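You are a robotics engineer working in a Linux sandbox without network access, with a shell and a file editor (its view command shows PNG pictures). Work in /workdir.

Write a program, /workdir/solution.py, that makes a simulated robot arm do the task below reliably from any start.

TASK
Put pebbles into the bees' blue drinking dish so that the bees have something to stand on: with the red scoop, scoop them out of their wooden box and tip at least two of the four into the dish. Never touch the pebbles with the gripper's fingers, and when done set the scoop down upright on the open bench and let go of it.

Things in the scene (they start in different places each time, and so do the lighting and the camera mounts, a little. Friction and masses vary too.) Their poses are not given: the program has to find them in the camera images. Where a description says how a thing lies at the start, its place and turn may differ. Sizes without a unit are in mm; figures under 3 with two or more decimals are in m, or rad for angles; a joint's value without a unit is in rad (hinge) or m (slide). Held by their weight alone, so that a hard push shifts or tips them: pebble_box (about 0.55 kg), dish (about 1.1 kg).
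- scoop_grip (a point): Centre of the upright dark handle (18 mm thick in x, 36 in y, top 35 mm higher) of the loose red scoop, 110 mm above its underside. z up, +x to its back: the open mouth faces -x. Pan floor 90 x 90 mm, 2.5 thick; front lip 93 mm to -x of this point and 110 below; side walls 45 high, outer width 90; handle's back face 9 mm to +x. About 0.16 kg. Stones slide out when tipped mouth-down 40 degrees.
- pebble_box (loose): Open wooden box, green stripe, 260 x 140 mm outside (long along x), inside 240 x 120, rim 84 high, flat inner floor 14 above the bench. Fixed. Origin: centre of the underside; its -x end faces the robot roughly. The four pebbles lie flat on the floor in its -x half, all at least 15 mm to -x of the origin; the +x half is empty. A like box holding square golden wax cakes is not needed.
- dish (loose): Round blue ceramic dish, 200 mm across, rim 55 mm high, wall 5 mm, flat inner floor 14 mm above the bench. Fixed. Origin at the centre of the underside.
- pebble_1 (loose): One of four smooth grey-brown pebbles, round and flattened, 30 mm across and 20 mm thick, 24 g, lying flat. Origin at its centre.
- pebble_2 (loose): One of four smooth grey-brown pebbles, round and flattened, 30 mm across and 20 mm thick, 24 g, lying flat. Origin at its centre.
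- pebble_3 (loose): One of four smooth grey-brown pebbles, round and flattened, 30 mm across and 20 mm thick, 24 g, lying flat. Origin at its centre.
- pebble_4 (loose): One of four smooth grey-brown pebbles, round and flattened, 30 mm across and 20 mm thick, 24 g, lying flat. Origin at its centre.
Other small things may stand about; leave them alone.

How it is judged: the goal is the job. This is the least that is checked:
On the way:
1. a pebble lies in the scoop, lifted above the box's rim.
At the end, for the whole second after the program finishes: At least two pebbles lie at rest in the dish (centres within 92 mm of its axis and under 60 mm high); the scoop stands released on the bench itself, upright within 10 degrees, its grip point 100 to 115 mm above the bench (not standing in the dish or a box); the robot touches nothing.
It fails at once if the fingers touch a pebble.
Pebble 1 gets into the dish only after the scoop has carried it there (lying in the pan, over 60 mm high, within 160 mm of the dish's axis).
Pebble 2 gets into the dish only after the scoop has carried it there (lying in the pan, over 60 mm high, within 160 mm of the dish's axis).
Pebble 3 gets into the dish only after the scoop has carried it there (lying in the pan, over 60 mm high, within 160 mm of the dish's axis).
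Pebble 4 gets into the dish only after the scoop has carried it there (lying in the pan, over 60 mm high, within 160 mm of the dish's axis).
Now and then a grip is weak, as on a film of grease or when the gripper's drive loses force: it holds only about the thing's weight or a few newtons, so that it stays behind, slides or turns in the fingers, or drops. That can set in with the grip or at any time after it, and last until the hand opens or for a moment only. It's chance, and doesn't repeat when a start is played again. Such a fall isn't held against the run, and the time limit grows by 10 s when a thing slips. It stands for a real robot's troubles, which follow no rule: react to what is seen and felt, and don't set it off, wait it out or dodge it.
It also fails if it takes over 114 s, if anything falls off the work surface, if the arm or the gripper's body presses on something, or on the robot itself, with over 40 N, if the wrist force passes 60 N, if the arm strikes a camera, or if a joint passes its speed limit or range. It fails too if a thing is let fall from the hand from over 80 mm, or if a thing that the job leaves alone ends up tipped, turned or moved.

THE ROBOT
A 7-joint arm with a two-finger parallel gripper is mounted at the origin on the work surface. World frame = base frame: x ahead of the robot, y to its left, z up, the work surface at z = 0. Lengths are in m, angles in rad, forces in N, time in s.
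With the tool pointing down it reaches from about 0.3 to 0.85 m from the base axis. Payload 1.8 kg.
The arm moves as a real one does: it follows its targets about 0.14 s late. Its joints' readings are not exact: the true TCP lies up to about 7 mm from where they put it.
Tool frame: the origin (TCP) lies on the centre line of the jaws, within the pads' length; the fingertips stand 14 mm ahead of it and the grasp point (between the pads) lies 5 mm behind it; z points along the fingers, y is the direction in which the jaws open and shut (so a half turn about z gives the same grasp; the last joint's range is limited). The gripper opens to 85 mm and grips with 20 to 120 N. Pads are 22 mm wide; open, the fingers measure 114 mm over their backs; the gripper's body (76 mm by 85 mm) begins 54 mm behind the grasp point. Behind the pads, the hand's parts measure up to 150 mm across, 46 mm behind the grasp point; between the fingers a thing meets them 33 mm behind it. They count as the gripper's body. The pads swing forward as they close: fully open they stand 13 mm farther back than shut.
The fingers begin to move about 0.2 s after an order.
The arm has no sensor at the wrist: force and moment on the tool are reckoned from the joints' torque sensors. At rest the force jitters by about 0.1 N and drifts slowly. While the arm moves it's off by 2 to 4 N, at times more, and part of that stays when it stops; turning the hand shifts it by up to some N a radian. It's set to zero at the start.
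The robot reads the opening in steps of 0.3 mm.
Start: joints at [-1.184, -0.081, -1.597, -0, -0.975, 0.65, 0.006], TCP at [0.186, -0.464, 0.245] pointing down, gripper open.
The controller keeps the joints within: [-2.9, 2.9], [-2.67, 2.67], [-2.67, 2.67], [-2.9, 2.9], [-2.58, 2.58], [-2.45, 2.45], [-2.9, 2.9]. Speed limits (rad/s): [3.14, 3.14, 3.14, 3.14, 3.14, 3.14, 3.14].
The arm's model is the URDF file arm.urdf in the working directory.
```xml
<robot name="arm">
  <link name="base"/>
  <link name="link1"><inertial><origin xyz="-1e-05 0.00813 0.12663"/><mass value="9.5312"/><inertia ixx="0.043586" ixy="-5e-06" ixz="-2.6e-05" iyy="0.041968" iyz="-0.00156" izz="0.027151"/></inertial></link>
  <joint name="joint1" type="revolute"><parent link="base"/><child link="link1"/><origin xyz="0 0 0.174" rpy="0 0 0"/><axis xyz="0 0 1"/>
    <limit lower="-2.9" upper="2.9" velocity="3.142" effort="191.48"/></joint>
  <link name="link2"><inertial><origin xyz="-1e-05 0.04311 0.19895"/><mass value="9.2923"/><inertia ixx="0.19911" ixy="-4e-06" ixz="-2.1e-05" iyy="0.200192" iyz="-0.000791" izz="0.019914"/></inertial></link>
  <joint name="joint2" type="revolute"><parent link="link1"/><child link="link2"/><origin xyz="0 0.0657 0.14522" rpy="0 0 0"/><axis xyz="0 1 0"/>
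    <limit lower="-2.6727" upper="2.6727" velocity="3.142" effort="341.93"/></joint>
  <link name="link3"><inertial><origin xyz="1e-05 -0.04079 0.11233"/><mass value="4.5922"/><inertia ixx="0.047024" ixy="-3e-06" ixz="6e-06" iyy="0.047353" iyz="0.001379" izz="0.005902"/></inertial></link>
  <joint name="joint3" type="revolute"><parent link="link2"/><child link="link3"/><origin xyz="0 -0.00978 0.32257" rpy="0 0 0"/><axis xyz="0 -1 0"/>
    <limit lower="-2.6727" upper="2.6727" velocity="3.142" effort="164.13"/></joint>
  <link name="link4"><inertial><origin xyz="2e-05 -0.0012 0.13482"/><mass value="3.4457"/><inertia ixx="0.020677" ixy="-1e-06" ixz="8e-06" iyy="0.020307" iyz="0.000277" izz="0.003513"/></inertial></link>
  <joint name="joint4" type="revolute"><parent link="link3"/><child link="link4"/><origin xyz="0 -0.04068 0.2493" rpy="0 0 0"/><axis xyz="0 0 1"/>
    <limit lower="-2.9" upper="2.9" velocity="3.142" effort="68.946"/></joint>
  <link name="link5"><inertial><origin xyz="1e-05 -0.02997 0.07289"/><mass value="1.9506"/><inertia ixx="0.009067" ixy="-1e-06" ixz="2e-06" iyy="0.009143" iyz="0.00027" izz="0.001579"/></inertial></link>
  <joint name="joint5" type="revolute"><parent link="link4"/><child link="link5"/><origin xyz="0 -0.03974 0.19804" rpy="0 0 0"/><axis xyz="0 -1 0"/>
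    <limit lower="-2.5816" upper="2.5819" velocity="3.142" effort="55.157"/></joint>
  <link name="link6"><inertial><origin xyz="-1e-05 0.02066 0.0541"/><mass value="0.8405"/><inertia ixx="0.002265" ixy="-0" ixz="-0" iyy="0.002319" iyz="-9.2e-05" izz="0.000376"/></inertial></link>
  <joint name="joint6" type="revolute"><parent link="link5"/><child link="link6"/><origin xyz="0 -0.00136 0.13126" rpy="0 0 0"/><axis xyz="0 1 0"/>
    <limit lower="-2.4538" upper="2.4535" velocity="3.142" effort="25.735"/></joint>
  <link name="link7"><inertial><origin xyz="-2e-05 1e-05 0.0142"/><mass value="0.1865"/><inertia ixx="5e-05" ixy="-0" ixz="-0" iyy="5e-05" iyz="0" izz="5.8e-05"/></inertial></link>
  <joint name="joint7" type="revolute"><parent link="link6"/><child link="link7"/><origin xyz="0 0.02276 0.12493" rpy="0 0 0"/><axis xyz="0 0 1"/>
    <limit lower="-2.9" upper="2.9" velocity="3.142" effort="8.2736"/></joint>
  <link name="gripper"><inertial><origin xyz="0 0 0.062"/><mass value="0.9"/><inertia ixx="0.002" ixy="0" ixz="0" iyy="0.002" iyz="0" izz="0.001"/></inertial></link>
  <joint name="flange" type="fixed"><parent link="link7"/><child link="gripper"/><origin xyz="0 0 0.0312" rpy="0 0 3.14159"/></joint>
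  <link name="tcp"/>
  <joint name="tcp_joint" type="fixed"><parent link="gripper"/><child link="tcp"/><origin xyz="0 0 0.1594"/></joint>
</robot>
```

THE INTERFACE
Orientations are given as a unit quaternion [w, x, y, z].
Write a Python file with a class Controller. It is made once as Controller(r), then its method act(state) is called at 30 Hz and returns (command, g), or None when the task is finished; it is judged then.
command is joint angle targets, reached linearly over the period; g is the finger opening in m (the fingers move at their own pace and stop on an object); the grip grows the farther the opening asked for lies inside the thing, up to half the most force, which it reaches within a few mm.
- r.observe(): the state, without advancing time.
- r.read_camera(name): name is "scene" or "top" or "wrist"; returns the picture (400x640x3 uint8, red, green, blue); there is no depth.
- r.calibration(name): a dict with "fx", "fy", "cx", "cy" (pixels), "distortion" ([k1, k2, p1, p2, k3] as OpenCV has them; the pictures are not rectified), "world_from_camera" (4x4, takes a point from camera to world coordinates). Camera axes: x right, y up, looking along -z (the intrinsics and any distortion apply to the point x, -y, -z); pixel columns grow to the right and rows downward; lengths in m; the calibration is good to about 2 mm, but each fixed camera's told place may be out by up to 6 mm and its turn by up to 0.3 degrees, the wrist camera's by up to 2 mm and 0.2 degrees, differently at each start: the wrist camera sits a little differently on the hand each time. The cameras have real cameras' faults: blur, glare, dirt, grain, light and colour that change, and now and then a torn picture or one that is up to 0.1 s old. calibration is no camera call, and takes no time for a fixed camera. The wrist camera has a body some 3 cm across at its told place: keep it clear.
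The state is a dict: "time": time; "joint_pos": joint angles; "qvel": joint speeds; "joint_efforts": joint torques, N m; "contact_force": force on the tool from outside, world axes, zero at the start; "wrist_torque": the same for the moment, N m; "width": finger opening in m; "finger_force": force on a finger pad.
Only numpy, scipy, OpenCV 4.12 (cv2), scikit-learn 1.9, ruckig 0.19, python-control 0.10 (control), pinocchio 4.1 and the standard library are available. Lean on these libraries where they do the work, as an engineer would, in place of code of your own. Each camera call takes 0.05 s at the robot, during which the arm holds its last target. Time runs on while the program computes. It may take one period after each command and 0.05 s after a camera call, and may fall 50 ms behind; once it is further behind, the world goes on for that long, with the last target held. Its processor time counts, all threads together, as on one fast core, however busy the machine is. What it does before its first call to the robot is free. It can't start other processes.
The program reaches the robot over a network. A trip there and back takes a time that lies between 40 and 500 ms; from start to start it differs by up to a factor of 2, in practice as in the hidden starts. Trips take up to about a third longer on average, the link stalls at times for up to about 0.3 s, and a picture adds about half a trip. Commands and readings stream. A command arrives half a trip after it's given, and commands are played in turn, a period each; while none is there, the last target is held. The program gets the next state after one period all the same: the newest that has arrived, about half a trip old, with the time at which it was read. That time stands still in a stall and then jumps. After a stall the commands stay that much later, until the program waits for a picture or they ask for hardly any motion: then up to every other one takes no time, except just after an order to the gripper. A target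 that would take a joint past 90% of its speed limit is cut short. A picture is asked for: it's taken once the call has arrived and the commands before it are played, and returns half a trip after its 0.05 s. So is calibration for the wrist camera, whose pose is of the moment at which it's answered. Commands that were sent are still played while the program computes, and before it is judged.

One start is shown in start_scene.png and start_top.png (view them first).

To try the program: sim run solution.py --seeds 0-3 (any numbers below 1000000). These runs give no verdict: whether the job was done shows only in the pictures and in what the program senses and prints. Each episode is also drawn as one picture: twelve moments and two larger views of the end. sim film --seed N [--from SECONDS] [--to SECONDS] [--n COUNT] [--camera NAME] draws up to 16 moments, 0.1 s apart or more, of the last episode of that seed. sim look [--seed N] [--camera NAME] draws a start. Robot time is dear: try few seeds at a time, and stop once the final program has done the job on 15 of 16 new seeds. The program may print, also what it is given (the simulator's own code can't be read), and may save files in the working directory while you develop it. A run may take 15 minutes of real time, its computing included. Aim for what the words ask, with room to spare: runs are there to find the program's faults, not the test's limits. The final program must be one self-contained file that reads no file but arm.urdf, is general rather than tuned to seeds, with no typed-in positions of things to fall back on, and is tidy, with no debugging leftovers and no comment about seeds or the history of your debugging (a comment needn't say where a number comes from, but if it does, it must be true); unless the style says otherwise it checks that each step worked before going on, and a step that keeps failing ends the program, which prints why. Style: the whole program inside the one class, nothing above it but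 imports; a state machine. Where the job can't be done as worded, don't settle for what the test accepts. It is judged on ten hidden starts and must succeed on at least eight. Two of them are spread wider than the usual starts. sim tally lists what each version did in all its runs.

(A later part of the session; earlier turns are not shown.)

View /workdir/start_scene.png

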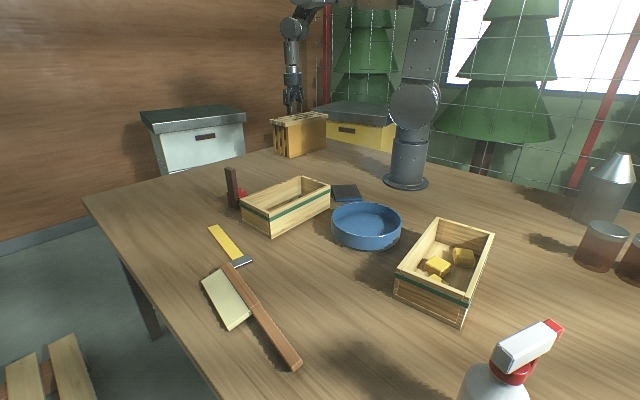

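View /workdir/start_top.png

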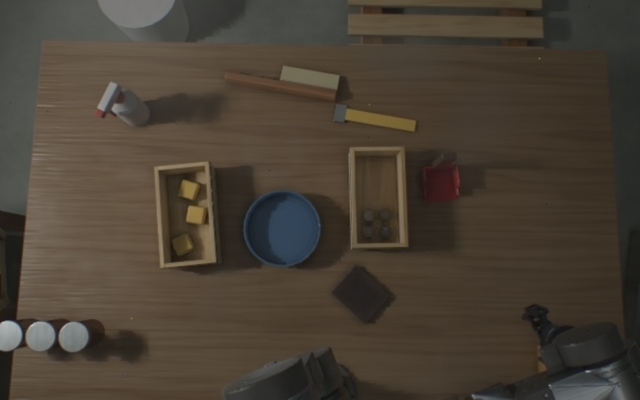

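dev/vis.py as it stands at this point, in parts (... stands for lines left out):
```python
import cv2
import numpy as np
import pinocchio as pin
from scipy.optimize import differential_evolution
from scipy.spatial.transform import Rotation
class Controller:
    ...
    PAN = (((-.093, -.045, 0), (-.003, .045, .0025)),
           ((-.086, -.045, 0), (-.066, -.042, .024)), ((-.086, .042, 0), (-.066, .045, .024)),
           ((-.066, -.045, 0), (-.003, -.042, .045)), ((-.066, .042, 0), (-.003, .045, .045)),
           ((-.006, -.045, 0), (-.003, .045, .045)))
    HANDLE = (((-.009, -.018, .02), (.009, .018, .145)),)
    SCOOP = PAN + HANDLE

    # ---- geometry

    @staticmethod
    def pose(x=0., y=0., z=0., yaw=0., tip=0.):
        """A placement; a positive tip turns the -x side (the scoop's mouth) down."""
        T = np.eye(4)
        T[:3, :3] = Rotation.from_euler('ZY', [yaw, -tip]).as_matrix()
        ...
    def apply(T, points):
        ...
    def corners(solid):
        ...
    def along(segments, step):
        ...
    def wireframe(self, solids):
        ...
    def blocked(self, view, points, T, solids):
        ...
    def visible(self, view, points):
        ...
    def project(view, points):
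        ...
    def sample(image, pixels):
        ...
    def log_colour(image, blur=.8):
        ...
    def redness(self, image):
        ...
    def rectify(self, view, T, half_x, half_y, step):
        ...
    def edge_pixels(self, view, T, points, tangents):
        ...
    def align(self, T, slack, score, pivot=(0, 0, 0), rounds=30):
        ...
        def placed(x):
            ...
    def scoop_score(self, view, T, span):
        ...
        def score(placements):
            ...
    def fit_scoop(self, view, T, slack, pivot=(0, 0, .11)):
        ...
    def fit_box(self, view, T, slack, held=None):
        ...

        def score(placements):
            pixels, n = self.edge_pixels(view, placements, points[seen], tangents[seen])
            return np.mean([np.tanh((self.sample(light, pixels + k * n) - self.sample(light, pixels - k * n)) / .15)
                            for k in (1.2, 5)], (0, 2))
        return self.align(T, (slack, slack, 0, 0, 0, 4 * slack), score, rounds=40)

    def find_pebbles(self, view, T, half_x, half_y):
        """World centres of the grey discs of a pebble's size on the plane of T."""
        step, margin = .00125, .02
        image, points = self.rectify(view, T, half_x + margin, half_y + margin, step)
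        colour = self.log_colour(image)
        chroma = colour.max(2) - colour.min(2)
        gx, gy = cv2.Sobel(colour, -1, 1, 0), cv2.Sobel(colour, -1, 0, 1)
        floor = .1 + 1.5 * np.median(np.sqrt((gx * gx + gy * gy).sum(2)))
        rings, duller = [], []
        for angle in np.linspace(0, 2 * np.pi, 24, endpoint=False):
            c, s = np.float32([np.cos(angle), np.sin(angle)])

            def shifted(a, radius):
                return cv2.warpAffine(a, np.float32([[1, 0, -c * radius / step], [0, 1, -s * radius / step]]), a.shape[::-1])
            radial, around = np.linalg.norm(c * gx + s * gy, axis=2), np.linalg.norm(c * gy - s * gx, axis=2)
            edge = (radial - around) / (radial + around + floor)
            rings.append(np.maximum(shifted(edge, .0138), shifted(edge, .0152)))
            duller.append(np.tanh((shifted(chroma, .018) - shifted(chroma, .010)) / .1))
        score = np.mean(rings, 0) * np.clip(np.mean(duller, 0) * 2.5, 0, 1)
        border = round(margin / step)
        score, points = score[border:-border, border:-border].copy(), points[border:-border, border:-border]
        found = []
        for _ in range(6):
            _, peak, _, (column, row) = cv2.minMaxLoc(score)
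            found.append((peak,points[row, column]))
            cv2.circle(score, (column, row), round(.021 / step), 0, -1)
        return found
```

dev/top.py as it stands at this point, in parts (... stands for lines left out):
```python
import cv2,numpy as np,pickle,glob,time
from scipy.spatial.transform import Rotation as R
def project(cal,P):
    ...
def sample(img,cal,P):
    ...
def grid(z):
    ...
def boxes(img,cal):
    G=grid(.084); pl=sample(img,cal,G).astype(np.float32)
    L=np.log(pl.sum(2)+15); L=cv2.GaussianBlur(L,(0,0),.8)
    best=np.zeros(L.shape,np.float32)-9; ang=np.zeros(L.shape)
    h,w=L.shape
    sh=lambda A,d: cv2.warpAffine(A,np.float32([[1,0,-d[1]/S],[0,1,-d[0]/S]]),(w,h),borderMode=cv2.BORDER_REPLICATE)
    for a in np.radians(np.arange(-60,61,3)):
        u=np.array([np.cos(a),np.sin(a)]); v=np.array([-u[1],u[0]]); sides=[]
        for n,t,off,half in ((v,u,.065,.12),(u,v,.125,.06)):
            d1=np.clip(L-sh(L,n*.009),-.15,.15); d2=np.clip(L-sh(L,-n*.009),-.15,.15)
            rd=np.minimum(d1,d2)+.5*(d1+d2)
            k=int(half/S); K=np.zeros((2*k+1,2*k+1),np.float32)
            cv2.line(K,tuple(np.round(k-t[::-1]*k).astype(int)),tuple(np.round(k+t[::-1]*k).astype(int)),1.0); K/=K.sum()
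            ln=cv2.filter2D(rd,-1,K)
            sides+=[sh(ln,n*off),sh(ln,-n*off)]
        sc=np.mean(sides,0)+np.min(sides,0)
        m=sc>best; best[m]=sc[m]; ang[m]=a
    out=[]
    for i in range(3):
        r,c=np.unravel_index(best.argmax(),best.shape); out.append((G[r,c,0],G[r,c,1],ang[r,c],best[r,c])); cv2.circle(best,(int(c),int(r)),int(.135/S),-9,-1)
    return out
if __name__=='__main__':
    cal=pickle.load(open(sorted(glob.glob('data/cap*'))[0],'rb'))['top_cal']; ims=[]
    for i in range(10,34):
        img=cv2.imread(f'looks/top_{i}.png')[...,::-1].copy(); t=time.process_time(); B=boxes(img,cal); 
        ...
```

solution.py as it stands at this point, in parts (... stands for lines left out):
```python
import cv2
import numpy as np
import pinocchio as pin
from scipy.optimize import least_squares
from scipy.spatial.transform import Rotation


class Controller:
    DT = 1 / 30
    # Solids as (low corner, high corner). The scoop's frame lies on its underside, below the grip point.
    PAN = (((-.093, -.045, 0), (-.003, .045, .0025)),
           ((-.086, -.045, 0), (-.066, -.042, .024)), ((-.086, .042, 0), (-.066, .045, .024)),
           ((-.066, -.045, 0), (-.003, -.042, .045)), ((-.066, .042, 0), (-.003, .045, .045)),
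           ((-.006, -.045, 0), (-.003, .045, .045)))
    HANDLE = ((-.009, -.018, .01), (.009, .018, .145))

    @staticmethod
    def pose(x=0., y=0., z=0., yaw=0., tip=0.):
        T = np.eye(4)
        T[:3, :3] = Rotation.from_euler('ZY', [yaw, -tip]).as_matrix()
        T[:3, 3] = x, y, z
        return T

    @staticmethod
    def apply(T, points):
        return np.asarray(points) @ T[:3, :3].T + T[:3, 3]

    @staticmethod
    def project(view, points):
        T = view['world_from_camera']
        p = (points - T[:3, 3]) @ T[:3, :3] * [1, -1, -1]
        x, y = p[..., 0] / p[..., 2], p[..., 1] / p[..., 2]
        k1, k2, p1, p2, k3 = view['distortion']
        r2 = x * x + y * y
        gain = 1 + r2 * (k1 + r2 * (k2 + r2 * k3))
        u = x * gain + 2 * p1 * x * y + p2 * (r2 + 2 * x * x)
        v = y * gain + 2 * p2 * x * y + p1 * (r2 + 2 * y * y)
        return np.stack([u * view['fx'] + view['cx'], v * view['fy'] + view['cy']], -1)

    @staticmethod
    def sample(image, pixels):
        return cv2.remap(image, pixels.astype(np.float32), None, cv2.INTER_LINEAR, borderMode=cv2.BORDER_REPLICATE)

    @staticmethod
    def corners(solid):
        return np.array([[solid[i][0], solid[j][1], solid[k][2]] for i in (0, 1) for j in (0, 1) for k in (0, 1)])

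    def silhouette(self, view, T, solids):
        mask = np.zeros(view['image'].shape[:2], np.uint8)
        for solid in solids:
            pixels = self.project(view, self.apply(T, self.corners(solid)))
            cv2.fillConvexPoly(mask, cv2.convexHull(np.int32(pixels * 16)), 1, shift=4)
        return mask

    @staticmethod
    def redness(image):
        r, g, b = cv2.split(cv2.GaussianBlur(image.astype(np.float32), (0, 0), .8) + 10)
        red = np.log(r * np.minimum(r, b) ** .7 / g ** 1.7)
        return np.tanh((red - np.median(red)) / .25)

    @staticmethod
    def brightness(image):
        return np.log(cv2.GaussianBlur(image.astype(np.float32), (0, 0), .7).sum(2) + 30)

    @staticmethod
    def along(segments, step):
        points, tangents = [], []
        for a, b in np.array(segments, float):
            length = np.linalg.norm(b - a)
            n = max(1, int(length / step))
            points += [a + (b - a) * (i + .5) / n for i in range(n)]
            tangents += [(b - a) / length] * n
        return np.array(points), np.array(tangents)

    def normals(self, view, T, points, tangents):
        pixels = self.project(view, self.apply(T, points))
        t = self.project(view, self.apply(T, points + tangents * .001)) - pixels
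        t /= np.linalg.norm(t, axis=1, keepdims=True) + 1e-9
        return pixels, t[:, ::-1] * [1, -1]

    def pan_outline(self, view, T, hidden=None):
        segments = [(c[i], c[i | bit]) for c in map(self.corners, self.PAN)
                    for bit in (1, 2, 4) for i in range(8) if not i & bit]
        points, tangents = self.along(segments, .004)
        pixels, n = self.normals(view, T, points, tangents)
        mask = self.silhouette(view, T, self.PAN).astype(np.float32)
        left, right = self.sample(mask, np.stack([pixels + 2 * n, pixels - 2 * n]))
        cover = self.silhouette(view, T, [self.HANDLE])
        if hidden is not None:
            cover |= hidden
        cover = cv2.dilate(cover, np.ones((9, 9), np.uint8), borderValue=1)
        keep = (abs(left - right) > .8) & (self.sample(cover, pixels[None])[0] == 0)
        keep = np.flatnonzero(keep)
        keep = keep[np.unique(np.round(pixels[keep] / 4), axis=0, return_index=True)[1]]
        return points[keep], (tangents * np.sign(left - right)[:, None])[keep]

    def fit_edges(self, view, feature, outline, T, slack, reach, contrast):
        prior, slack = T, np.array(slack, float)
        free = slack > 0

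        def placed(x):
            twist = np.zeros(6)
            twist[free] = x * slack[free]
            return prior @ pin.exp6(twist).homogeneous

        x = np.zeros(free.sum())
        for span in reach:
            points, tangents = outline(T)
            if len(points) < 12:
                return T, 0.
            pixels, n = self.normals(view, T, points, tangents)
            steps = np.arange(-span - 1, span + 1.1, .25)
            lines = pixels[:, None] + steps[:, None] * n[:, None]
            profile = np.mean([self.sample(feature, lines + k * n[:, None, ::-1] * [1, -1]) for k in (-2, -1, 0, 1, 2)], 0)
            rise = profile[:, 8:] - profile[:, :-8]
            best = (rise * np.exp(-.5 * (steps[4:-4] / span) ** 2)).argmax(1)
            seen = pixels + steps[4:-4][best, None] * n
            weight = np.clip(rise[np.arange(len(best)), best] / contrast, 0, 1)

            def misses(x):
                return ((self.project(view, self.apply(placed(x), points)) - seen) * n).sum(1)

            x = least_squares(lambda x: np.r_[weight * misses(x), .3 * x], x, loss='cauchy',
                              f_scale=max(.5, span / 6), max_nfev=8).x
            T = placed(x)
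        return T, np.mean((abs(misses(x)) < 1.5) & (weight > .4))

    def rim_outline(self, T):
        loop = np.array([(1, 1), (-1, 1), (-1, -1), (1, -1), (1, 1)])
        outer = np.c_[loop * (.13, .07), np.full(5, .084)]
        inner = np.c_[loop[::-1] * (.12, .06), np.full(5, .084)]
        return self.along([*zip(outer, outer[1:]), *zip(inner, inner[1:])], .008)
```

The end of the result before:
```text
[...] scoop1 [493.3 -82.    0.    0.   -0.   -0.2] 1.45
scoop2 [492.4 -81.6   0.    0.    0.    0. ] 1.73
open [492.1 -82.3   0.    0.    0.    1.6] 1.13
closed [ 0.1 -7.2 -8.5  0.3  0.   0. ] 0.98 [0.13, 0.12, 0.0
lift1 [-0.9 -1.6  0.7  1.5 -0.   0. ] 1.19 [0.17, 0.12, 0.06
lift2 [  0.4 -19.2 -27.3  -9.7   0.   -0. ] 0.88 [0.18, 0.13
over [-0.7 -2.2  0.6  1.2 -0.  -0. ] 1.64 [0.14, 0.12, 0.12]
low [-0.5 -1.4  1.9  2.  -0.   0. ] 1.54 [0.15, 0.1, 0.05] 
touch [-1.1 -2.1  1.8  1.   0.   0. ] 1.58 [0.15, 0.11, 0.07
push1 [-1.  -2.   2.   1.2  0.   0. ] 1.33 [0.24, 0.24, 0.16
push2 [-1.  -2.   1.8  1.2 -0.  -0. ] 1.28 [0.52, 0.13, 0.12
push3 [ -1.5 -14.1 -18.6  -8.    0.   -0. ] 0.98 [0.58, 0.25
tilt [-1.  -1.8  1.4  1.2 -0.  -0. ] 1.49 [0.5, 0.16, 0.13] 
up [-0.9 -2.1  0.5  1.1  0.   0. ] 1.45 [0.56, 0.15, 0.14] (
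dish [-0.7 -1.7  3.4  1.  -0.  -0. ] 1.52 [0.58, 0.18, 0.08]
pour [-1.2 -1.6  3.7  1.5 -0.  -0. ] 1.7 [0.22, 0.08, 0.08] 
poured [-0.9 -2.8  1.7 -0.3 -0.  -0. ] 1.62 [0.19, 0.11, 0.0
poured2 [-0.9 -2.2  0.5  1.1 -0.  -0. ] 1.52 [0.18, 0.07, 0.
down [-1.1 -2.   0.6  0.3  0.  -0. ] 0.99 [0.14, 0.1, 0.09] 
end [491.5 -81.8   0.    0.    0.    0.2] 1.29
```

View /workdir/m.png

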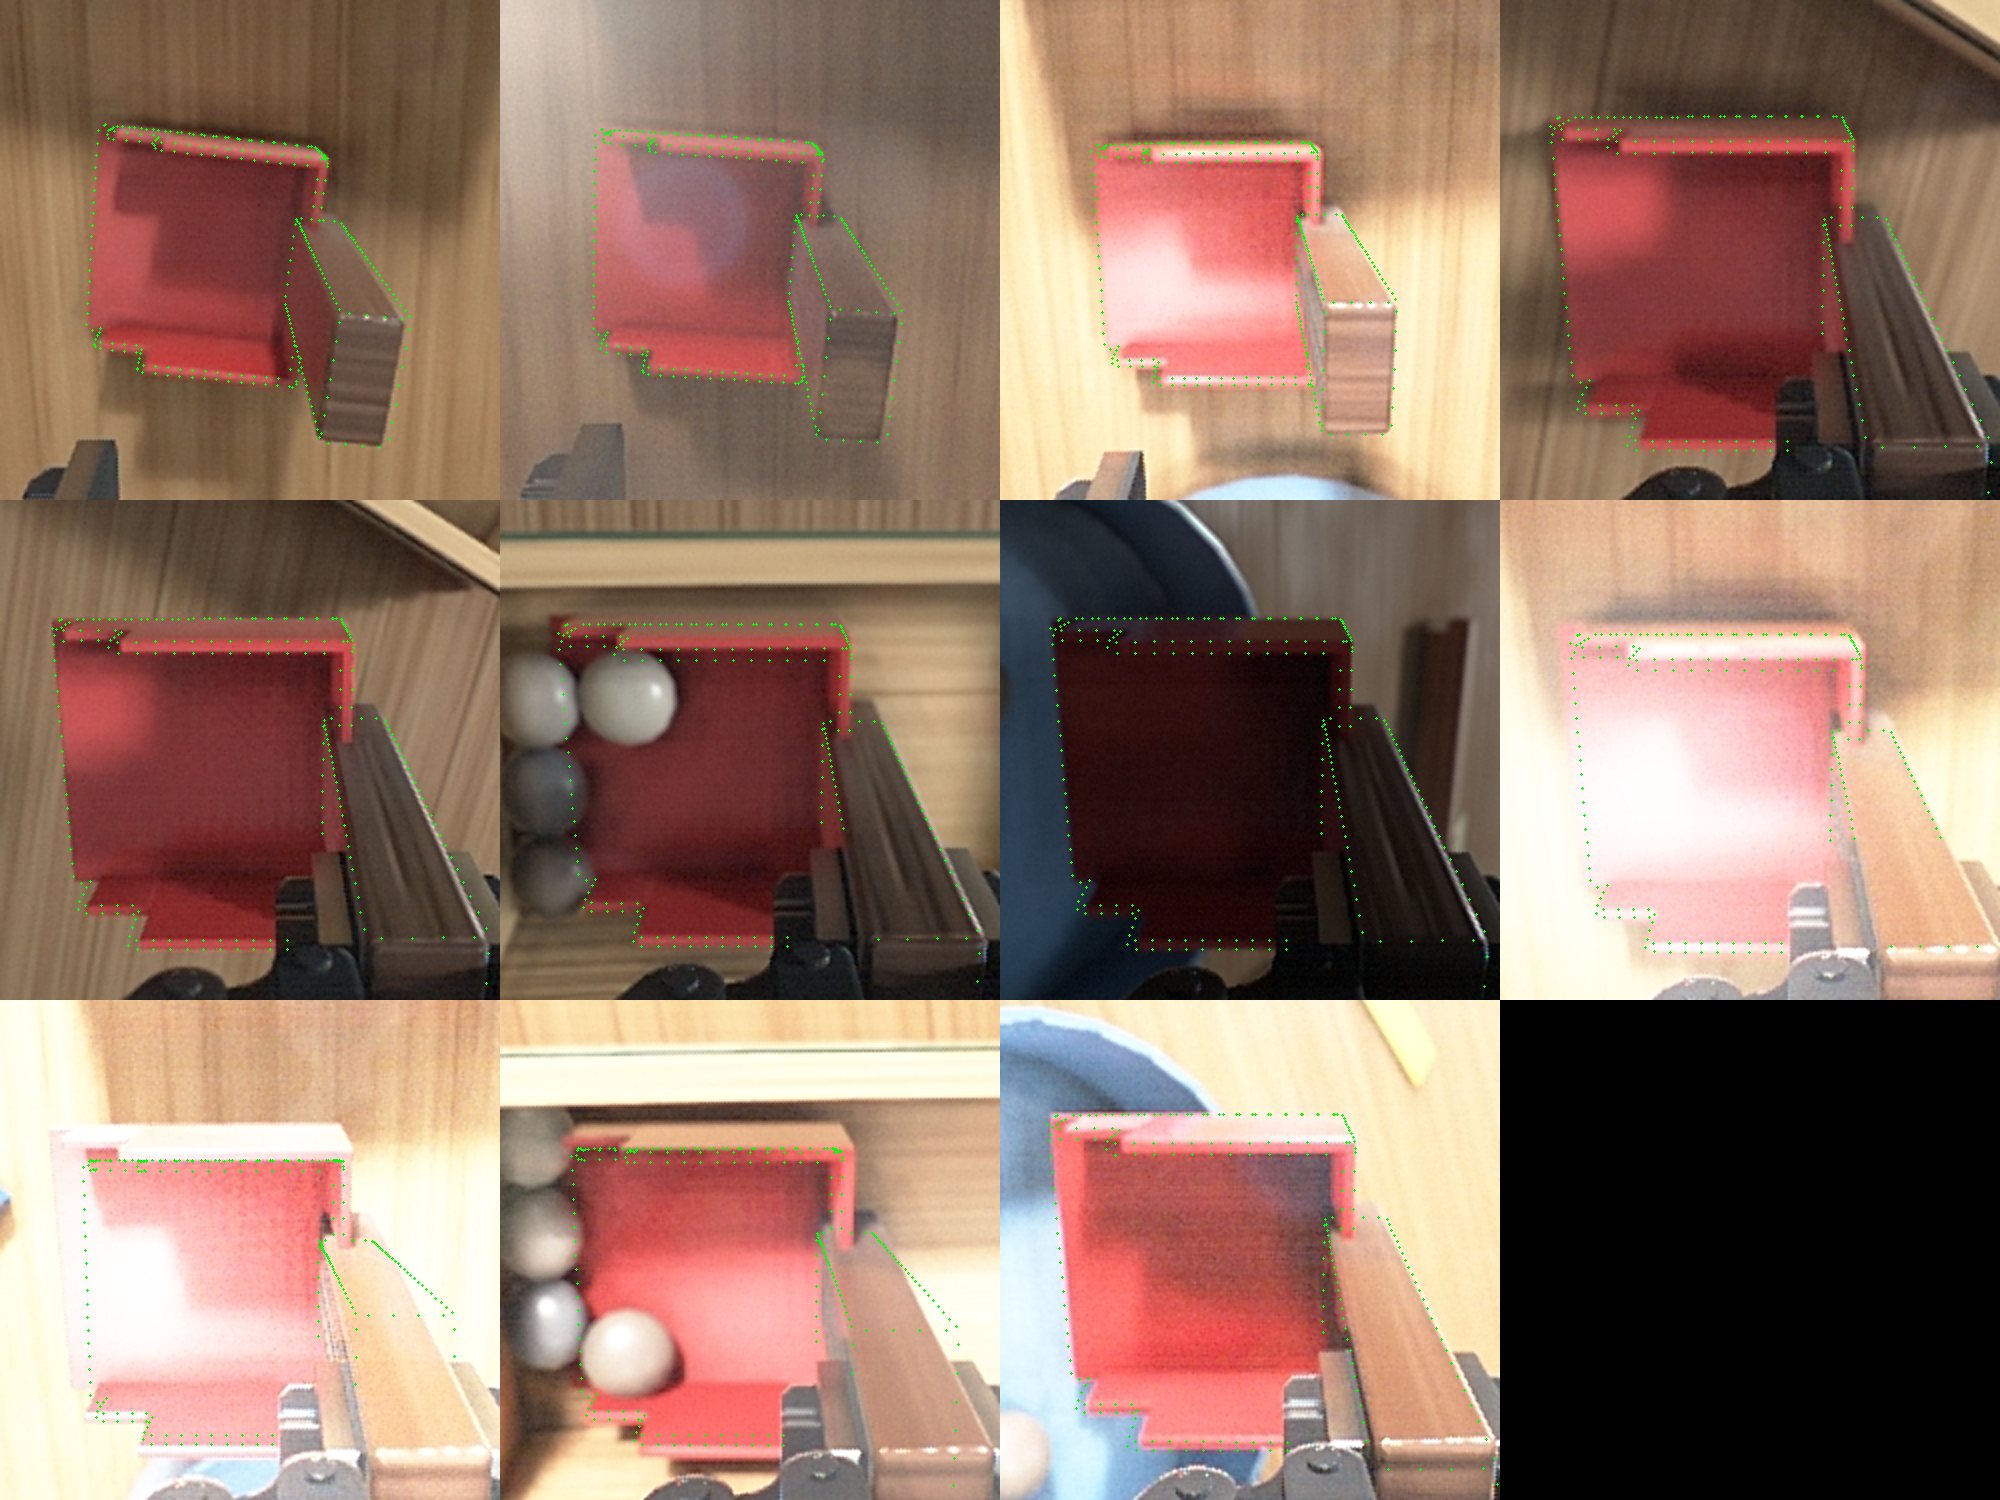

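```bash
cd /workdir; python - <<'E'
v=open('dev/vis.py').read()
body=v[v.index("    # ---- geometry"):]
body=body.replace("""        for _ in range(6):
            _, peak, _, (column, row) = cv2.minMaxLoc(score)
            found.append((peak,points[row, column]))
""","""        for _ in range(4):
            _, peak, _, (column, row) = cv2.minMaxLoc(score)
            if peak < least:
                break
            found.append(points[row, column])
""").replace("def find_pebbles(self, view, T, half_x, half_y):","def find_pebbles(self, view, T, half_x, half_y, least=.32):").replace("        return found\n","        return np.reshape(found, (-1, 3))\n")
head='''import cv2
import numpy as np
import pinocchio as pin
import ruckig
from scipy.optimize import differential_evolution
from scipy.spatial.transform import Rotation


class Controller:
    """Scoops pebbles out of their box and tips them into the dish.

    A state machine: each state_* method is a generator that yields once per control period and
    returns the name of the next state. A RuntimeError means that a step has failed for good.
    """

    DT = 1 / 30
    NEEDED = 2              # pebbles wanted in the dish
    LAST_SWEEP = 88.        # s; no new sweep is begun after this
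    FLOOR = .014            # inner floor of box and dish
    WALL = .12              # box centre to the inside of an end wall
    LIP = .093              # handle axis to the scoop's lip
    GRIP_HEIGHT = .116      # TCP above the scoop's underside
    CARRY_HEIGHT = .13      # lip above the bench
    OPEN = .065
    SWEEP_TIP, CARRY_TIP, POUR_TIP = .07, -.22, .9

    # Solids as (low corner, high corner). The scoop's frame lies on its underside, below the grip point.
    PAN = (((-.093, -.045, 0), (-.003, .045, .0025)),
           ((-.086, -.045, 0), (-.066, -.042, .024)), ((-.086, .042, 0), (-.066, .045, .024)),
           ((-.066, -.045, 0), (-.003, -.042, .045)), ((-.066, .042, 0), (-.003, .045, .045)),
           ((-.006, -.045, 0), (-.003, .045, .045)))
    SCOOP = PAN + (((-.009, -.018, .02), (.009, .018, .145)),)

    def __init__(self, r):
        cv2.setNumThreads(1)
        self.model = pin.buildModelFromUrdf('arm.urdf')
        self.data = self.model.createData()
        self.tcp = self.model.getFrameId('tcp')
        self.robot = r
        self.sensed = r.observe()
        self.q = np.array(self.sensed['joint_pos'])
        self.posture = self.q.copy()
        self.opening = .085
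        self.lens = r.calibration('wrist')
        self.mount = np.linalg.inv(self.fk(self.q)) @ self.lens['world_from_camera']
        self.boxes = []         # candidates for the pebble box, likeliest first
        self.box = self.dish = None
        self.scoop = None       # where the scoop was last seen or put
        self.home = None        # where it stood at the start: a free place on the bench
        self.hold = None        # the scoop in the tool frame, while it is gripped
        self.side = 1           # which side of the scoop (+y or -y) the wrist camera is on
        self.loaded = self.delivered = 0
        self.failure = None
        self.tries = {}
        self.enter('survey')

    def act(self, state):
        self.sensed = state
        if self.hold is not None and state['width'] < .01:
            self.report('the scoop has left the fingers')
            self.scoop, self.hold = self.fk(state['joint_pos']) @ self.hold, None
            self.enter('search')
        while self.state != 'done':
            try:
                next(self.steps)
                return self.q.copy(), self.opening
            except StopIteration as result:
                self.enter(result.value)
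            except RuntimeError as error:
                self.report(f'giving up: {error}')
                tidy = self.hold is not None and self.failure is None
                self.failure = error
                self.enter('put_away' if tidy else 'done')
        return None

    def enter(self, state):
        self.state = state
        if state != 'done':
            self.steps = getattr(self, 'state_' + state)()

    def report(self, text):
        print(f"{self.sensed['time']:5.1f} s {self.state}: {text}")

    def attempt(self, what, most):
        """Counts a try at a step and returns how many came before it."""
        before = self.tries.get(what, 0)
        if before >= most:
            raise RuntimeError(f'could not {what} in {most} tries')
        self.tries[what] = before + 1
        return before

    def next_task(self):
        if self.delivered >= self.NEEDED or self.failure:
            return 'put_away'
        return 'pour' if self.loaded + self.delivered >= self.NEEDED else 'enter_box'

    # ---- states

    def state_survey(self):
        """Finds everything roughly with the top camera."""
        self.attempt('find the things on the bench', 4)
        view = self.look_from_top()
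        self.boxes, self.scoop, self.dish = self.find_boxes(view), self.find_red(view), self.find_dish(view)
        if not self.boxes or self.scoop is None or self.dish is None:
            yield from self.wait(.5)
            return 'survey'
        yield from self.rise(.28)
        return 'inspect_box'

    def state_inspect_box(self):
        """Measures the box from close by and makes sure that it is the one with the pebbles."""
        before = self.attempt('see the pebbles in a box', 6)
        box = self.boxes[before // 2 % len(self.boxes)]
        self.side = self.choose_side(box)
        yield from self.travel(box @ self.pose(.05 * (before % 2), -.03 * self.side, .23) @ self.hand_down())
        view = yield from self.look()
        box, quality = self.fit_box(view, box, .025)
        pebbles = self.find_pebbles(view, box @ self.pose(-.06, 0, self.FLOOR + .01), .05, .048, .28)
        self.report(f'rim fit {quality:.2f}, {len(pebbles)} pebbles')
        if quality < .4 or len(pebbles) < 2:
            return 'inspect_box'
        self.box, self.pebbles = box, self.apply(np.linalg.inv(box), pebbles)
        return 'locate_scoop'

    def state_locate_scoop(self):
        """Measures the standing scoop with the wrist camera."""
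        before = self.attempt('make out the scoop', 8)
        self.side = self.choose_side(self.scoop, self.box)
        yield from self.rise(self.scoop[2, 3] + .2)
        above = self.pose(-.02, (-.05 + .03 * (before % 2)) * self.side, .21)
        yield from self.travel(self.scoop @ above @ self.hand_down())
        view = yield from self.look()
        scoop, quality = self.fit_standing(view, self.scoop)
        self.report(f'scoop fit {quality:.2f}')
        if quality < .9:
            return 'search'
        self.scoop = scoop
        if self.home is None:
            self.home = scoop
        return 'grasp'

    def state_grasp(self):
        """Takes the handle by its broad faces and checks that the scoop comes along."""
        self.attempt('get a firm grip on the scoop', 5)
        self.side = self.choose_side(self.scoop, self.box)
        grip = self.pose(z=self.GRIP_HEIGHT) @ self.hand_down()
        self.opening = self.OPEN
        yield from self.travel(self.scoop @ self.pose(z=.065) @ grip)
        yield from self.move(self.scoop @ grip, .15)
        self.opening = 0.
        yield from self.wait(.7)
        yield from self.wait(2., lambda: self.sensed['finger_force'] > 45 or self.sensed['width'] < .01)
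        view = yield from self.look()
        if not .015 < view['width'] < .021:
            self.report(f"the fingers closed to {view['width'] * 1000:.0f} mm")
            yield from self.release()
            return 'locate_scoop'
        scoop = view['hand'] @ np.linalg.inv(grip)
        scoop, _ = self.align(scoop, (.004, .004, 0, 0, 0, .015), self.scoop_score(view, scoop, 4))
        self.hold = np.linalg.inv(view['hand']) @ scoop
        yield from self.move(self.pose(z=.025) @ self.fk(self.q), .1)
        if not (yield from self.check_hold()):
            return 'regrip'
        return self.next_task()

    def state_enter_box(self):
        """Lowers the scoop into the empty end of the box until its lip feels the floor."""
        self.attempt('scoop up enough pebbles', 5)
        if self.sensed['time'] > self.LAST_SWEEP:
            raise RuntimeError('no time left for another sweep')
        self.lane = self.choose_lane()
        yield from self.carry(self.box @ self.pose(.004, self.lane, self.CARRY_HEIGHT, tip=self.SWEEP_TIP))
        if not (yield from self.check_hold()):
            return 'regrip'
        box, quality = self.fit_box(self.view, self.box, .025, self.view['hand'] @ self.hold)
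        if quality > .4:
            self.box = box
        yield from self.move_lip(self.box @ self.pose(.004, self.lane, self.FLOOR + .006, tip=self.SWEEP_TIP), .15)
        self.floor = yield from self.touch_down(.012)
        if self.floor is None or abs(self.floor - self.FLOOR) > .005:
            self.report('the lip did not meet the floor where it should')
            return 'regrip'
        return 'sweep'

    def state_sweep(self):
        """Drives the lip under the pebbles against the end wall, briskly so that they do not spread, and lifts."""
        def lip(x, z=0., tip=self.SWEEP_TIP):
            return self.box @ self.pose(x, self.lane, self.floor + z, tip=tip)

        yield from self.move_lip(lip(.004), .02)
        end = -self.WALL - .002
        yield from self.move_lip(lip(end), .3, push=1.5)
        yield from self.catch_up()
        # The arm gives under the floor's friction; make up what the lip has stayed behind.
        behind = self.apply(np.linalg.inv(self.box), self.lip(self.sensed['joint_pos'])[:3, 3])[0] + self.WALL
        self.report(f'floor {self.floor * 1000:.1f} behind {behind * 1000:.1f}')
        yield from self.move_lip(lip(end - np.clip(behind, 0, .01)), .04)
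        yield from self.wait(.15)
        yield from self.move_lip(lip(-self.WALL + .001, .03, self.CARRY_TIP), .06, .4)
        yield from self.move_lip(lip(-self.WALL + .03, self.CARRY_HEIGHT - self.FLOOR, self.CARRY_TIP), .15)
        if not (yield from self.check_hold()):
            return 'regrip'
        self.report(f'{self.loaded} pebbles in the pan')
        return self.next_task()

    def state_pour(self):
        """Tips the scoop low over the dish, sideways to keep the wrist clear of the arm's base, and counts."""
        self.attempt('tip the pebbles into the dish', 4)
        dish = self.pose(*self.dish, yaw=np.arctan2(self.dish[1], self.dish[0]) - self.side)
        yield from self.carry(dish @ self.pose(.015, 0, self.CARRY_HEIGHT, tip=self.CARRY_TIP))
        if not (yield from self.check_hold()):
            return 'regrip'
        yield from self.move_lip(dish @ self.pose(.015, 0, .062, tip=.2), .15, .7)
        yield from self.move_lip(dish @ self.pose(.015, 0, .036, tip=self.POUR_TIP), .1, .6)
        yield from self.wait(.6)
        yield from self.move_lip(dish @ self.pose(.06, 0, self.CARRY_HEIGHT, tip=.2), .15, .8)
        firm = yield from self.check_hold()
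        for back in (.06, .085):
            if back > .06:
                yield from self.move_lip(dish @ self.pose(back, -.03 * self.side, self.CARRY_HEIGHT, tip=.1), .15)
                yield from self.look()
            pebbles = self.find_pebbles(self.view, dish @ self.pose(z=self.FLOOR + .01), .09, .09)
            self.delivered = int(np.sum(np.linalg.norm(pebbles[:, :2] - self.dish, axis=1) < .095))
            if self.delivered >= self.NEEDED:
                break
        self.report(f'{self.delivered} pebbles in the dish, {self.loaded} in the pan')
        return self.next_task() if firm else 'regrip'

    def state_put_away(self):
        """Stands the scoop on the bench where it was found."""
        self.attempt('stand the scoop on the bench', 4)
        place = self.home @ self.pose(-self.LIP)
        yield from self.carry(self.pose(z=self.CARRY_HEIGHT) @ place)
        yield from self.check_hold()
        yield from self.set_down(place)
        return 'verify'

    def state_verify(self):
        """Looks whether the scoop stands upright on the bench."""
        for shift in (-.05, -.02):
            yield from self.move(self.scoop @ self.pose(-.02, shift * self.side, .21) @ self.hand_down(), .2)
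            view = yield from self.look()
            scoop, quality = self.fit_standing(view, self.scoop)
            if quality > .9 and scoop[2, 3] == 0:
                self.report(f'failed: {self.failure}' if self.failure else
                            f'done: {self.delivered} pebbles in the dish, the scoop stands on the bench')
                return 'done'
        return 'search'

    def state_regrip(self):
        """Stands a slipping scoop on the nearest free, flat place in order to take it afresh."""
        if self.delivered >= self.NEEDED:
            return 'put_away'
        lip = self.lip(self.q)
        places = [self.home @ self.pose(-self.LIP), self.box @ self.pose(.004, 0, self.FLOOR)]
        place = min(places, key=lambda T: np.linalg.norm(T[:2, 3] - lip[:2, 3]))
        if np.linalg.norm(place[:2, 3] - lip[:2, 3]) > .02:
            yield from self.carry(self.pose(z=self.CARRY_HEIGHT - place[2, 3]) @ place)
            yield from self.check_hold()
        yield from self.set_down(place)
        return 'locate_scoop'

    def state_search(self):
        """Clears the top camera's view and looks for a scoop that is not where it was expected."""
        self.attempt('find the scoop standing', 3)
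        self.opening = .085
        yield from self.rise(.3)
        yield from self.travel(self.pose(z=.05) @ self.fk(self.posture))
        yield from self.wait(.2)
        scoop = self.find_red(self.look_from_top())
        if scoop is None:
            return 'search'
        self.scoop = scoop
        return 'locate_scoop'

    # ---- handling the scoop

    def hand_down(self):
        """The tool pointing down, its jaws along x and its camera towards self.side in y."""
        T = np.eye(4)
        T[:3, :3] = [[0, self.side, 0], [self.side, 0, 0], [0, 0, -1]]
        return T

    def choose_side(self, *placements):
        """The camera sees the pan best from +y; it goes to -y if the last joint's range demands it."""
        def strain(side):
            return max(abs(self.wrap(np.arctan2(T[1, 3], T[0, 3]) - self.heading(T) - side * np.pi / 2))
                       for T in placements)
        return 1 if strain(1) < max(2.65, strain(-1)) else -1

    def choose_lane(self):
        """The sideways offset in the box at which to sweep."""
        y = self.pebbles[:, 1]
        return np.clip((y.min() + y.max()) / 2, -.006, .006) if len(y) == 4 else 0.

    def lip(self, q):
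        return self.fk(q) @ self.hold @ self.pose(-self.LIP)

    def move_lip(self, T, speed, turn=.6, push=.6):
        tool = self.hold @ self.pose(-self.LIP)
        yield from self.move(T, speed, turn, push, tool)

    def carry(self, T):
        """Lifts the scoop clear of the rims and brings its lip to T."""
        lip = self.lip(self.q)
        if lip[2, 3] < self.CARRY_HEIGHT - .01:
            yield from self.move_lip(self.pose(z=self.CARRY_HEIGHT - lip[2, 3]) @ lip, .2)
        yield from self.travel(T @ np.linalg.inv(self.hold @ self.pose(-self.LIP)), .55)

    def touch_down(self, depth):
        """Lowers the scoop by up to depth until it bears on something; returns the lip's height there."""
        yield from self.catch_up()
        start, rest = self.fk(self.q), self.sensed['contact_force'][2]
        lowered = 0.
        for _ in range(round((depth / .003 + 1) / self.DT)):
            if self.sensed['contact_force'][2] - rest > 4:
                return self.lip(self.sensed['joint_pos'])[2, 3]
            # The readings come late, so the target is kept on a short leash.
            reached = start[2, 3] - self.fk(self.sensed['joint_pos'])[2, 3]
            lowered = min(lowered + .007 * self.DT, max(lowered, reached + .003), depth)
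            self.q = self.ik(self.pose(z=-lowered) @ start, self.q)
            yield
        return None

    def set_down(self, place):
        """Stands the scoop with its lip at place and lets go."""
        yield from self.move_lip(self.pose(z=.006) @ place, .15)
        height = yield from self.touch_down(.014)
        if height is None:
            self.report('no support felt under the scoop')
        else:
            yield from self.move_lip(self.pose(z=height - place[2, 3]) @ place, .02)
        self.scoop = place @ self.pose(self.LIP)
        yield from self.release()

    def release(self):
        self.hold, self.opening = None, self.OPEN
        yield from self.wait(.4)
        yield from self.wait(2., lambda: self.sensed['width'] > self.OPEN - .015)
        yield from self.move(self.pose(z=.075) @ self.fk(self.q), .2)

    def check_hold(self):
        """Looks at the scoop in the hand and counts its load. False if it has slipped or the grip is weak."""
        for _ in range(2):
            view = yield from self.look()
            expected = view['hand'] @ self.hold
            scoop, quality = self.align(expected, (.0015, .002, .003, .02, 0, 0),
                                        self.scoop_score(view, expected, 4), (0, 0, .11), 15)
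            other, other_quality = self.fit_scoop(view, self.pose() @ expected @ self.pose(z=-.012),
                                                  (.003, .014, .026, .35, 0, 0))
            pan = self.corners(self.PAN[0])
            shift = np.linalg.norm(self.apply(other, pan) - self.apply(expected, pan), axis=1).max()
            slipped = other_quality > quality + .2 and shift > .006
            self.report(f"hold {quality:.2f} {other_quality:.2f} shift {shift * 1000:.1f} force {self.sensed['finger_force']:.0f} width {view['width'] * 1000:.1f}")
            if not slipped and quality > .7:
                break
        if slipped:
            self.report(f'the scoop has slipped by {shift * 1000:.0f} mm')
            scoop, self.hold = other, np.linalg.inv(view['hand']) @ other
        self.loaded = len(self.find_pebbles(view, scoop @ self.pose(-.052, 0, .0125), .036, .032))
        return not slipped and self.sensed['finger_force'] > 30

    # ---- motion

    def fk(self, q):
        pin.framesForwardKinematics(self.model, self.data, np.asarray(q, float))
        return self.data.oMf[self.tcp].homogeneous.copy()

    def ik(self, T, q):
        """Joint angles near q for the tool pose T; the spare freedom keeps the arm near its first posture."""
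        weights = np.array([0, 1, 1, 1, 1, 1, 0])
        for _ in range(200):
            now = self.fk(q)
            error = np.r_[T[:3, 3] - now[:3, 3], pin.log3(T[:3, :3] @ now[:3, :3].T)]
            J = pin.computeFrameJacobian(self.model, self.data, q, self.tcp, pin.LOCAL_WORLD_ALIGNED)
            spare = np.linalg.svd(J)[2][-1]
            step = J.T @ np.linalg.solve(J @ J.T + 1e-5 * np.eye(6), error)
            step += .4 * spare * (spare @ (weights * (self.posture - q)))
            q = q + step * min(1, .2 / (abs(step).max() + 1e-12))
            if abs(step).max() < 2e-5:
                break
        if np.linalg.norm(error) > 1e-3 or (abs(q) > self.model.upperPositionLimit - .03).any():
            raise RuntimeError(f'the arm cannot reach {T[:3, 3].round(3)}')
        return q

    def progress(self, rate, push):
        """A jerk-limited rise from 0 to 1, one value per period, within the given rate and acceleration."""
        goal = ruckig.InputParameter(1)
        goal.target_position = [1.]
        goal.max_velocity, goal.max_acceleration, goal.max_jerk = [min(rate, 20)], [min(push, 100)], [min(push, 100) * 8]
        path = ruckig.Trajectory(1)
        ruckig.Ruckig(1).calculate(goal, path)
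        n = int(np.ceil(path.duration / self.DT))
        return [path.at_time(path.duration * (i + 1) / n)[0][0] for i in range(n)]

    def move(self, T, speed, turn=.8, push=.6, tool=np.eye(4)):
        """Moves a frame fixed to the hand (tool) in a straight line to T."""
        start, back = self.fk(self.q) @ tool, np.linalg.inv(tool)
        shift, twist = T[:3, 3] - start[:3, 3], pin.log3(start[:3, :3].T @ T[:3, :3])
        length, angle = np.linalg.norm(shift) + 1e-9, np.linalg.norm(twist) + 1e-9
        for u in self.progress(min(speed / length, turn / angle), min(push / length, 2 / angle)):
            way = pin.SE3(start[:3, :3] @ pin.exp3(u * twist), start[:3, 3] + u * shift).homogeneous
            self.q = self.ik(way @ back, self.q)
            yield

    def travel(self, T, speed=1.):
        """Swings the hand to T in joint space, above everything on the bench; speed is the first joint's."""
        seed = self.posture.copy()
        seed[0] = np.arctan2(T[1, 3], T[0, 3])
        seed[6] = self.wrap(seed[0] - self.heading(T))
        start, change = self.q, self.ik(T, seed) - self.q
        span = abs(change * [1, 1.2, 1, .7, .7, .7, .5]).max() + 1e-9
        for u in self.progress(speed / span, 2 * speed / span):
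            self.q = start + u * change
            yield

    def rise(self, height):
        T = self.fk(self.q)
        if T[2, 3] < height - .002:
            yield from self.move(self.pose(z=height - T[2, 3]) @ T, .25)

    def wait(self, seconds, until=lambda: False):
        for _ in range(round(seconds / self.DT)):
            if until():
                return
            yield

    def catch_up(self):
        """Waits until the readings show the arm at rest near its target."""
        def arrived():
            miss = self.fk(self.sensed['joint_pos'])[:3, 3] - self.fk(self.q)[:3, 3]
            return np.linalg.norm(miss) < .015 and abs(miss[2]) < .002 and abs(self.sensed['qvel']).max() < .015
        yield from self.wait(.2)
        yield from self.wait(1.2, arrived)

    # ---- looking

    def look(self):
        """A wrist picture with the arm at rest."""
        yield from self.wait(.3)
        image = self.robot.read_camera('wrist')
        self.sensed = self.robot.observe()
        hand = self.fk(self.sensed['joint_pos'])
        self.view = dict(self.lens, image=image, hand=hand, width=self.sensed['width'],
                         world_from_camera=hand @ self.mount)
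        return self.view

    def look_from_top(self):
        return dict(self.robot.calibration('top'), image=self.robot.read_camera('top'))

    def workspace(self, view, height, step, yaw=0.):
        """The picture resampled on a level plane in front of the robot, and which cells are within reach."""
        image, points = self.rectify(view, self.pose(.5, 0, height, yaw), .55, .65, step)
        radius = np.hypot(points[..., 0], points[..., 1])
        return image, points, (radius > .25) & (radius < .85) & (points[..., 0] > .2)

    def find_boxes(self, view):
        """Bright rectangular rims of the box's size, the one with the least yellow contents first."""
        step, found = .003, []
        for yaw in np.radians(np.arange(-60, 61, 4)):
            image, points, reach = self.workspace(view, .084, step, yaw)
            light, sides = self.log_colour(cv2.cvtColor(image, cv2.COLOR_RGB2GRAY), .7), []
            for axis, offset, length in ((1, .065, .24), (0, .125, .12)):
                a, b = (np.clip(light - np.roll(light, k, axis), -.15, .15) for k in (3, -3))
                cells = round(length / step) | 1
                line = cv2.blur(np.minimum(a, b) + (a + b) / 2, (1, cells) if axis else (cells, 1))
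                sides += [np.roll(line, k * round(offset / step), axis) for k in (1, -1)]
            score = (np.mean(sides, 0) + np.min(sides, 0)) * reach
            for _ in range(2):
                _, peak, _, (column, row) = cv2.minMaxLoc(score)
                found.append((peak, self.pose(*points[row, column, :2], yaw=yaw)))
                cv2.circle(score, (column, row), round(.135 / step), 0, -1)
        boxes = []
        for peak, T in sorted(found, key=lambda item: -item[0]):
            if peak > .04 and all(np.linalg.norm(T[:2, 3] - other[:2, 3]) > .135 for other in boxes):
                boxes.append(T)

        def yellowness(T):
            r, g, b = cv2.split(self.log_colour(self.rectify(view, T @ self.pose(z=.03), .11, .045, step)[0], 1.2))
            return np.percentile((r + g) / 2 - b, [6, 50, 92]).sum()
        return sorted(boxes[:2], key=yellowness)

    def find_red(self, view):
        """A first guess at the scoop's placement, from the reddest patch of its size."""
        image, points, reach = self.workspace(view, .025, .003)
        _, peak, _, (column, row) = cv2.minMaxLoc(cv2.blur(self.redness(image), (29, 29)) * reach)
        return self.pose(*points[row, column, :2]) @ self.pose(.048) if peak > .25 else None

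    def find_dish(self, view):
        image, points, reach = self.workspace(view, .04, .003)
        r, _, b = cv2.split(self.log_colour(image))
        blue = np.clip((b - r - np.median((b - r)[reach])) / .3 - .5, 0, 1)
        disc = cv2.getStructuringElement(cv2.MORPH_ELLIPSE, (69, 69)).astype(np.float32)
        _, peak, _, (column, row) = cv2.minMaxLoc(cv2.filter2D(blue, -1, disc / disc.sum()) * reach)
        return points[row, column, :2] if peak > .4 else None

    def fit_standing(self, view, guess):
        """Fits an upright scoop near the guess, on the bench or on the floor of the box or the dish."""
        scoop, quality = self.fit_scoop(view, guess, (.03, .03, 0, 0, 0, .8), (-.048, 0, 0))
        return scoop, quality

'''
body=body.replace("    @staticmethod\n    def apply(",'''    @staticmethod
    def heading(T):
        return np.arctan2(T[1, 0], T[0, 0])

    @staticmethod
    def wrap(angle):
        return (angle + np.pi) % (2 * np.pi) - np.pi

    @staticmethod
    def apply(''')
open('solution.py','w').write(head+body)
E
cat > dev/wrap.py <<'E'

_Base=Controller
class Controller(_Base):
    def __init__(s,r):
        s._log=[]; s._pics={}; super().__init__(r)
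    def _keep(s,v,name):
        s._pics[f"{name}{s.state} {s.sensed['time']:.1f}"]=({k:x for k,x in v.items()},dict(s.sensed),None if s.hold is None else s.hold.copy(),dict(box=s.box,dish=s.dish,scoop=s.scoop,side=s.side))
    def look(s):
        v=yield from super().look(); s._keep(v,''); return v
    def look_from_top(s):
        v=super().look_from_top(); s._keep(v,'T'); return v
    def act(s,st):
        import pickle,time
        out=super().act(st); s._log.append((dict(st),s.q.copy(),s.opening,s.state))
        if out is None or (st['time']>111 and not hasattr(s,'_d')):
            s._d=1; n=f'data/r_{time.time():.1f}.pkl'; print('LOG',n); pickle.dump(dict(log=s._log,pics=s._pics,box=s.box),open(n,'wb'))
        return out
E
cat > dev/run.sh <<'E'
cd /workdir; cat solution.py dev/wrap.py > dev/logged.py; sim run dev/logged.py --seeds $1
E
cat > dev/t4.py <<'E'
import sys; sys.path.insert(0,'.')
from solution import *
import pickle,glob,time
np.set_printoptions(precision=2,suppress=True)
D=pickle.load(open(sorted(glob.glob('data/cap*'))[0],'rb'))
class R:
    def observe(s): return D['st']
    def calibration(s,n): return D[n+'_cal']
c=Controller(R())
if __name__=='__main__':
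  for i in range(10,34):
    v=dict(D['top_cal'],image=cv2.imread(f'looks/top_{i}.png')[...,::-1].copy()); t=time.process_time(); B=c.find_boxes(v); s=c.find_red(v)
    print(i,[b[:2,3] for b in B],s[:2,3],c.find_dish(v),round(time.process_time()-t,2))
  # pour kinematics
  for side in (1,-1):
   for x,y in ((.4,0),(.6,0),(.4,.4),(.4,-.4),(.62,.42),(.62,-.42)):
    c.side=side; c.hold=np.linalg.inv(c.pose(z=.116)@c.hand_down()); d=c.pose(x,y,yaw=np.arctan2(y,x)-side)
    try:
        for _ in c.travel(d@c.pose(.015,0,.13,tip=-.22)@np.linalg.inv(c.hold@c.pose(-.093))): pass
        Q=[]; print(side,x,y,c.q,end=' ')
        for T,a,b in ((c.pose(.015,0,.062,tip=.2),.15,.7),(c.pose(.015,0,.036,tip=.9),.1,.6),(c.pose(.06,0,.13,tip=.2),.15,.8),(c.pose(.085,-.03*side,.13,tip=.1),.15,.6)):
            for _ in c.move_lip(d@T,a,b): Q.append(c.q)
            if b==.6 and a==.1: c.fk(c.q); print(c.q,[c.data.oMi[j].translation.copy() for j in (5,6)],end=' ')
        print(abs(np.diff(Q,axis=0)).max()*30)
    except RuntimeError as e: print(e)
E
python dev/t4.py
```

```text
10 [array([0.56, 0.38]), array([ 0.46, -0.12])] [ 0.58 -0.33] [0.55 0.08] 2.05
11 [array([ 0.47, -0.17]), array([0.47, 0.06])] [ 0.5  -0.39] None 1.81
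12 [array([ 0.53, -0.07]), array([0.5 , 0.15])] [0.51 0.39] [ 0.4  -0.33] 1.73
13 [array([0.53, 0.09]), array([0.43, 0.34])] [ 0.5  -0.33] [ 0.48 -0.12] 1.62
14 [array([0.57, 0.3 ]), array([ 0.46, -0.14])] [ 0.48 -0.35] [0.49 0.07] 1.63
15 [array([0.54, 0.32]), array([0.5 , 0.15])] [ 0.58 -0.27] [ 0.51 -0.08] 1.55
16 [array([ 0.5 , -0.13]), array([ 0.47, -0.35])] [0.54 0.32] [0.51 0.08] 1.61
17 [array([ 0.46, -0.29]), array([ 0.46, -0.1 ])] [0.5  0.32] [0.54 0.09] 1.71
18 [array([0.53, 0.11]), array([ 0.49, -0.34])] [0.63 0.33] [ 0.53 -0.1 ] 1.73
19 [array([0.49, 0.09]), array([ 0.42, -0.1 ])] [0.54 0.4 ] [ 0.51 -0.34] 1.63
20 [array([ 0.52, -0.29]), array([0.48, 0.35])] [0.54 0.12] [ 0.47 -0.09] 1.56
21 [array([ 0.52, -0.14]), array([ 0.53, -0.35])] [0.55 0.11] [0.47 0.39] 1.8
22 [array([0.49, 0.36]), array([0.5 , 0.13])] [ 0.55 -0.33] [ 0.43 -0.12] 1.67
23 [array([ 0.54, -0.1 ]), array([ 0.48, -0.33])] [0.54 0.4 ] [0.48 0.15] 1.64
24 [array([ 0.51, -0.31]), array([0.46, 0.09])] [ 0.5  -0.09] [0.48 0.3 ] 1.63
25 [array([0.48, 0.29]), array([ 0.46, -0.31])] [0.57 0.1 ] [ 0.53 -0.09] 1.52
26 [array([ 0.52, -0.09]), array([0.47, 0.09])] [ 0.6  -0.37] [0.48 0.3 ] 1.7
27 [array([ 0.47, -0.16]), array([0.56, 0.12])] [0.54 0.35] [ 0.56 -0.39] 1.74
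28 [array([ 0.51, -0.15]), array([0.45, 0.31])] [ 0.47 -0.38] [0.53 0.1 ] 1.71
29 [array([ 0.45, -0.17]), array([0.45, 0.06])] [ 0.53 -0.38] [0.4  0.28] 1.75
30 [array([ 0.56, -0.33]), array([0.44, 0.15])] [ 0.49 -0.09] [0.51 0.35] 1.71
31 [array([ 0.49, -0.07]), array([0.53, 0.35])] [ 0.57 -0.34] [0.48 0.14] 1.74
32 [array([ 0.56, -0.14]), array([0.54, 0.34])] [0.47 0.08] [ 0.55 -0.37] 1.79
33 [array([ 0.54, -0.09]), array([0.54, 0.36])] [ 0.53 -0.39] [0.49 0.15] 1.62
1 0.4 0 [-0.34  0.05 -1.52  0.14 -0.99  0.75 -0.9 ] [ 0.97 -0.34 -2.28 -0.81 -1.19  0.44  0.53] [array([0.19, 0.26, 0.49]), array([0.27, 0.22, 0.39])] 1.47276077498884
1 0.6 0 [-0.25  0.59 -0.92  0.15 -0.75  1.05 -0.8 ] [ 0.61  0.12 -1.88 -0.94 -0.88  0.45  0.36] [array([0.38, 0.25, 0.48]), array([0.47, 0.22, 0.39])] 1.2823140316406063
1 0.4 0.4 [ 0.52  0.49 -1.04  0.15 -0.8   0.97 -0.81] [ 1.44  0.04 -1.96 -0.92 -0.92  0.45  0.39] [array([0.07, 0.43, 0.48]), array([0.16, 0.46, 0.39])] 1.307776678470082
1 0.4 -0.4 [-1.05  0.49 -1.04  0.15 -0.8   0.97 -0.81] [-0.13  0.04 -1.96 -0.92 -0.92  0.45  0.39] [array([ 0.43, -0.07,  0.48]), array([ 0.46, -0.16,  0.39])] 1.3077766784700877
the arm cannot reach [0.74 0.37 0.22]
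the arm cannot reach [ 0.62 -0.55  0.22]
-1 0.4 0 [ 0.35  0.05 -1.53 -0.13 -0.99  0.75  0.91] [-0.99 -0.36 -2.24  0.81 -1.21  0.47 -0.5 ] [array([ 0.16, -0.26,  0.46]), array([ 0.24, -0.23,  0.36])] 1.4515795671115255
-1 0.6 0 [ 0.26  0.59 -0.93 -0.15 -0.74  1.04  0.81] [-0.62  0.11 -1.83  0.92 -0.9   0.49 -0.33] [array([ 0.35, -0.26,  0.45]), array([ 0.44, -0.23,  0.36])] 1.2404622855722496
-1 0.4 0.4 [ 1.05  0.49 -1.05 -0.15 -0.8   0.97  0.82] [ 0.12  0.03 -1.91  0.91 -0.93  0.48 -0.35] [array([0.41, 0.04, 0.45]), array([0.45, 0.13, 0.36])] 1.2684924871767336
-1 0.4 -0.4 [-0.52  0.49 -1.05 -0.15 -0.8   0.97  0.82] [-1.46  0.03 -1.91  0.91 -0.93  0.48 -0.35] [array([ 0.04, -0.41,  0.45]), array([ 0.13, -0.45,  0.36])] 1.2684924871767533
the arm cannot reach [0.62 0.55 0.22]
the arm cannot reach [ 0.74 -0.37  0.22]
```

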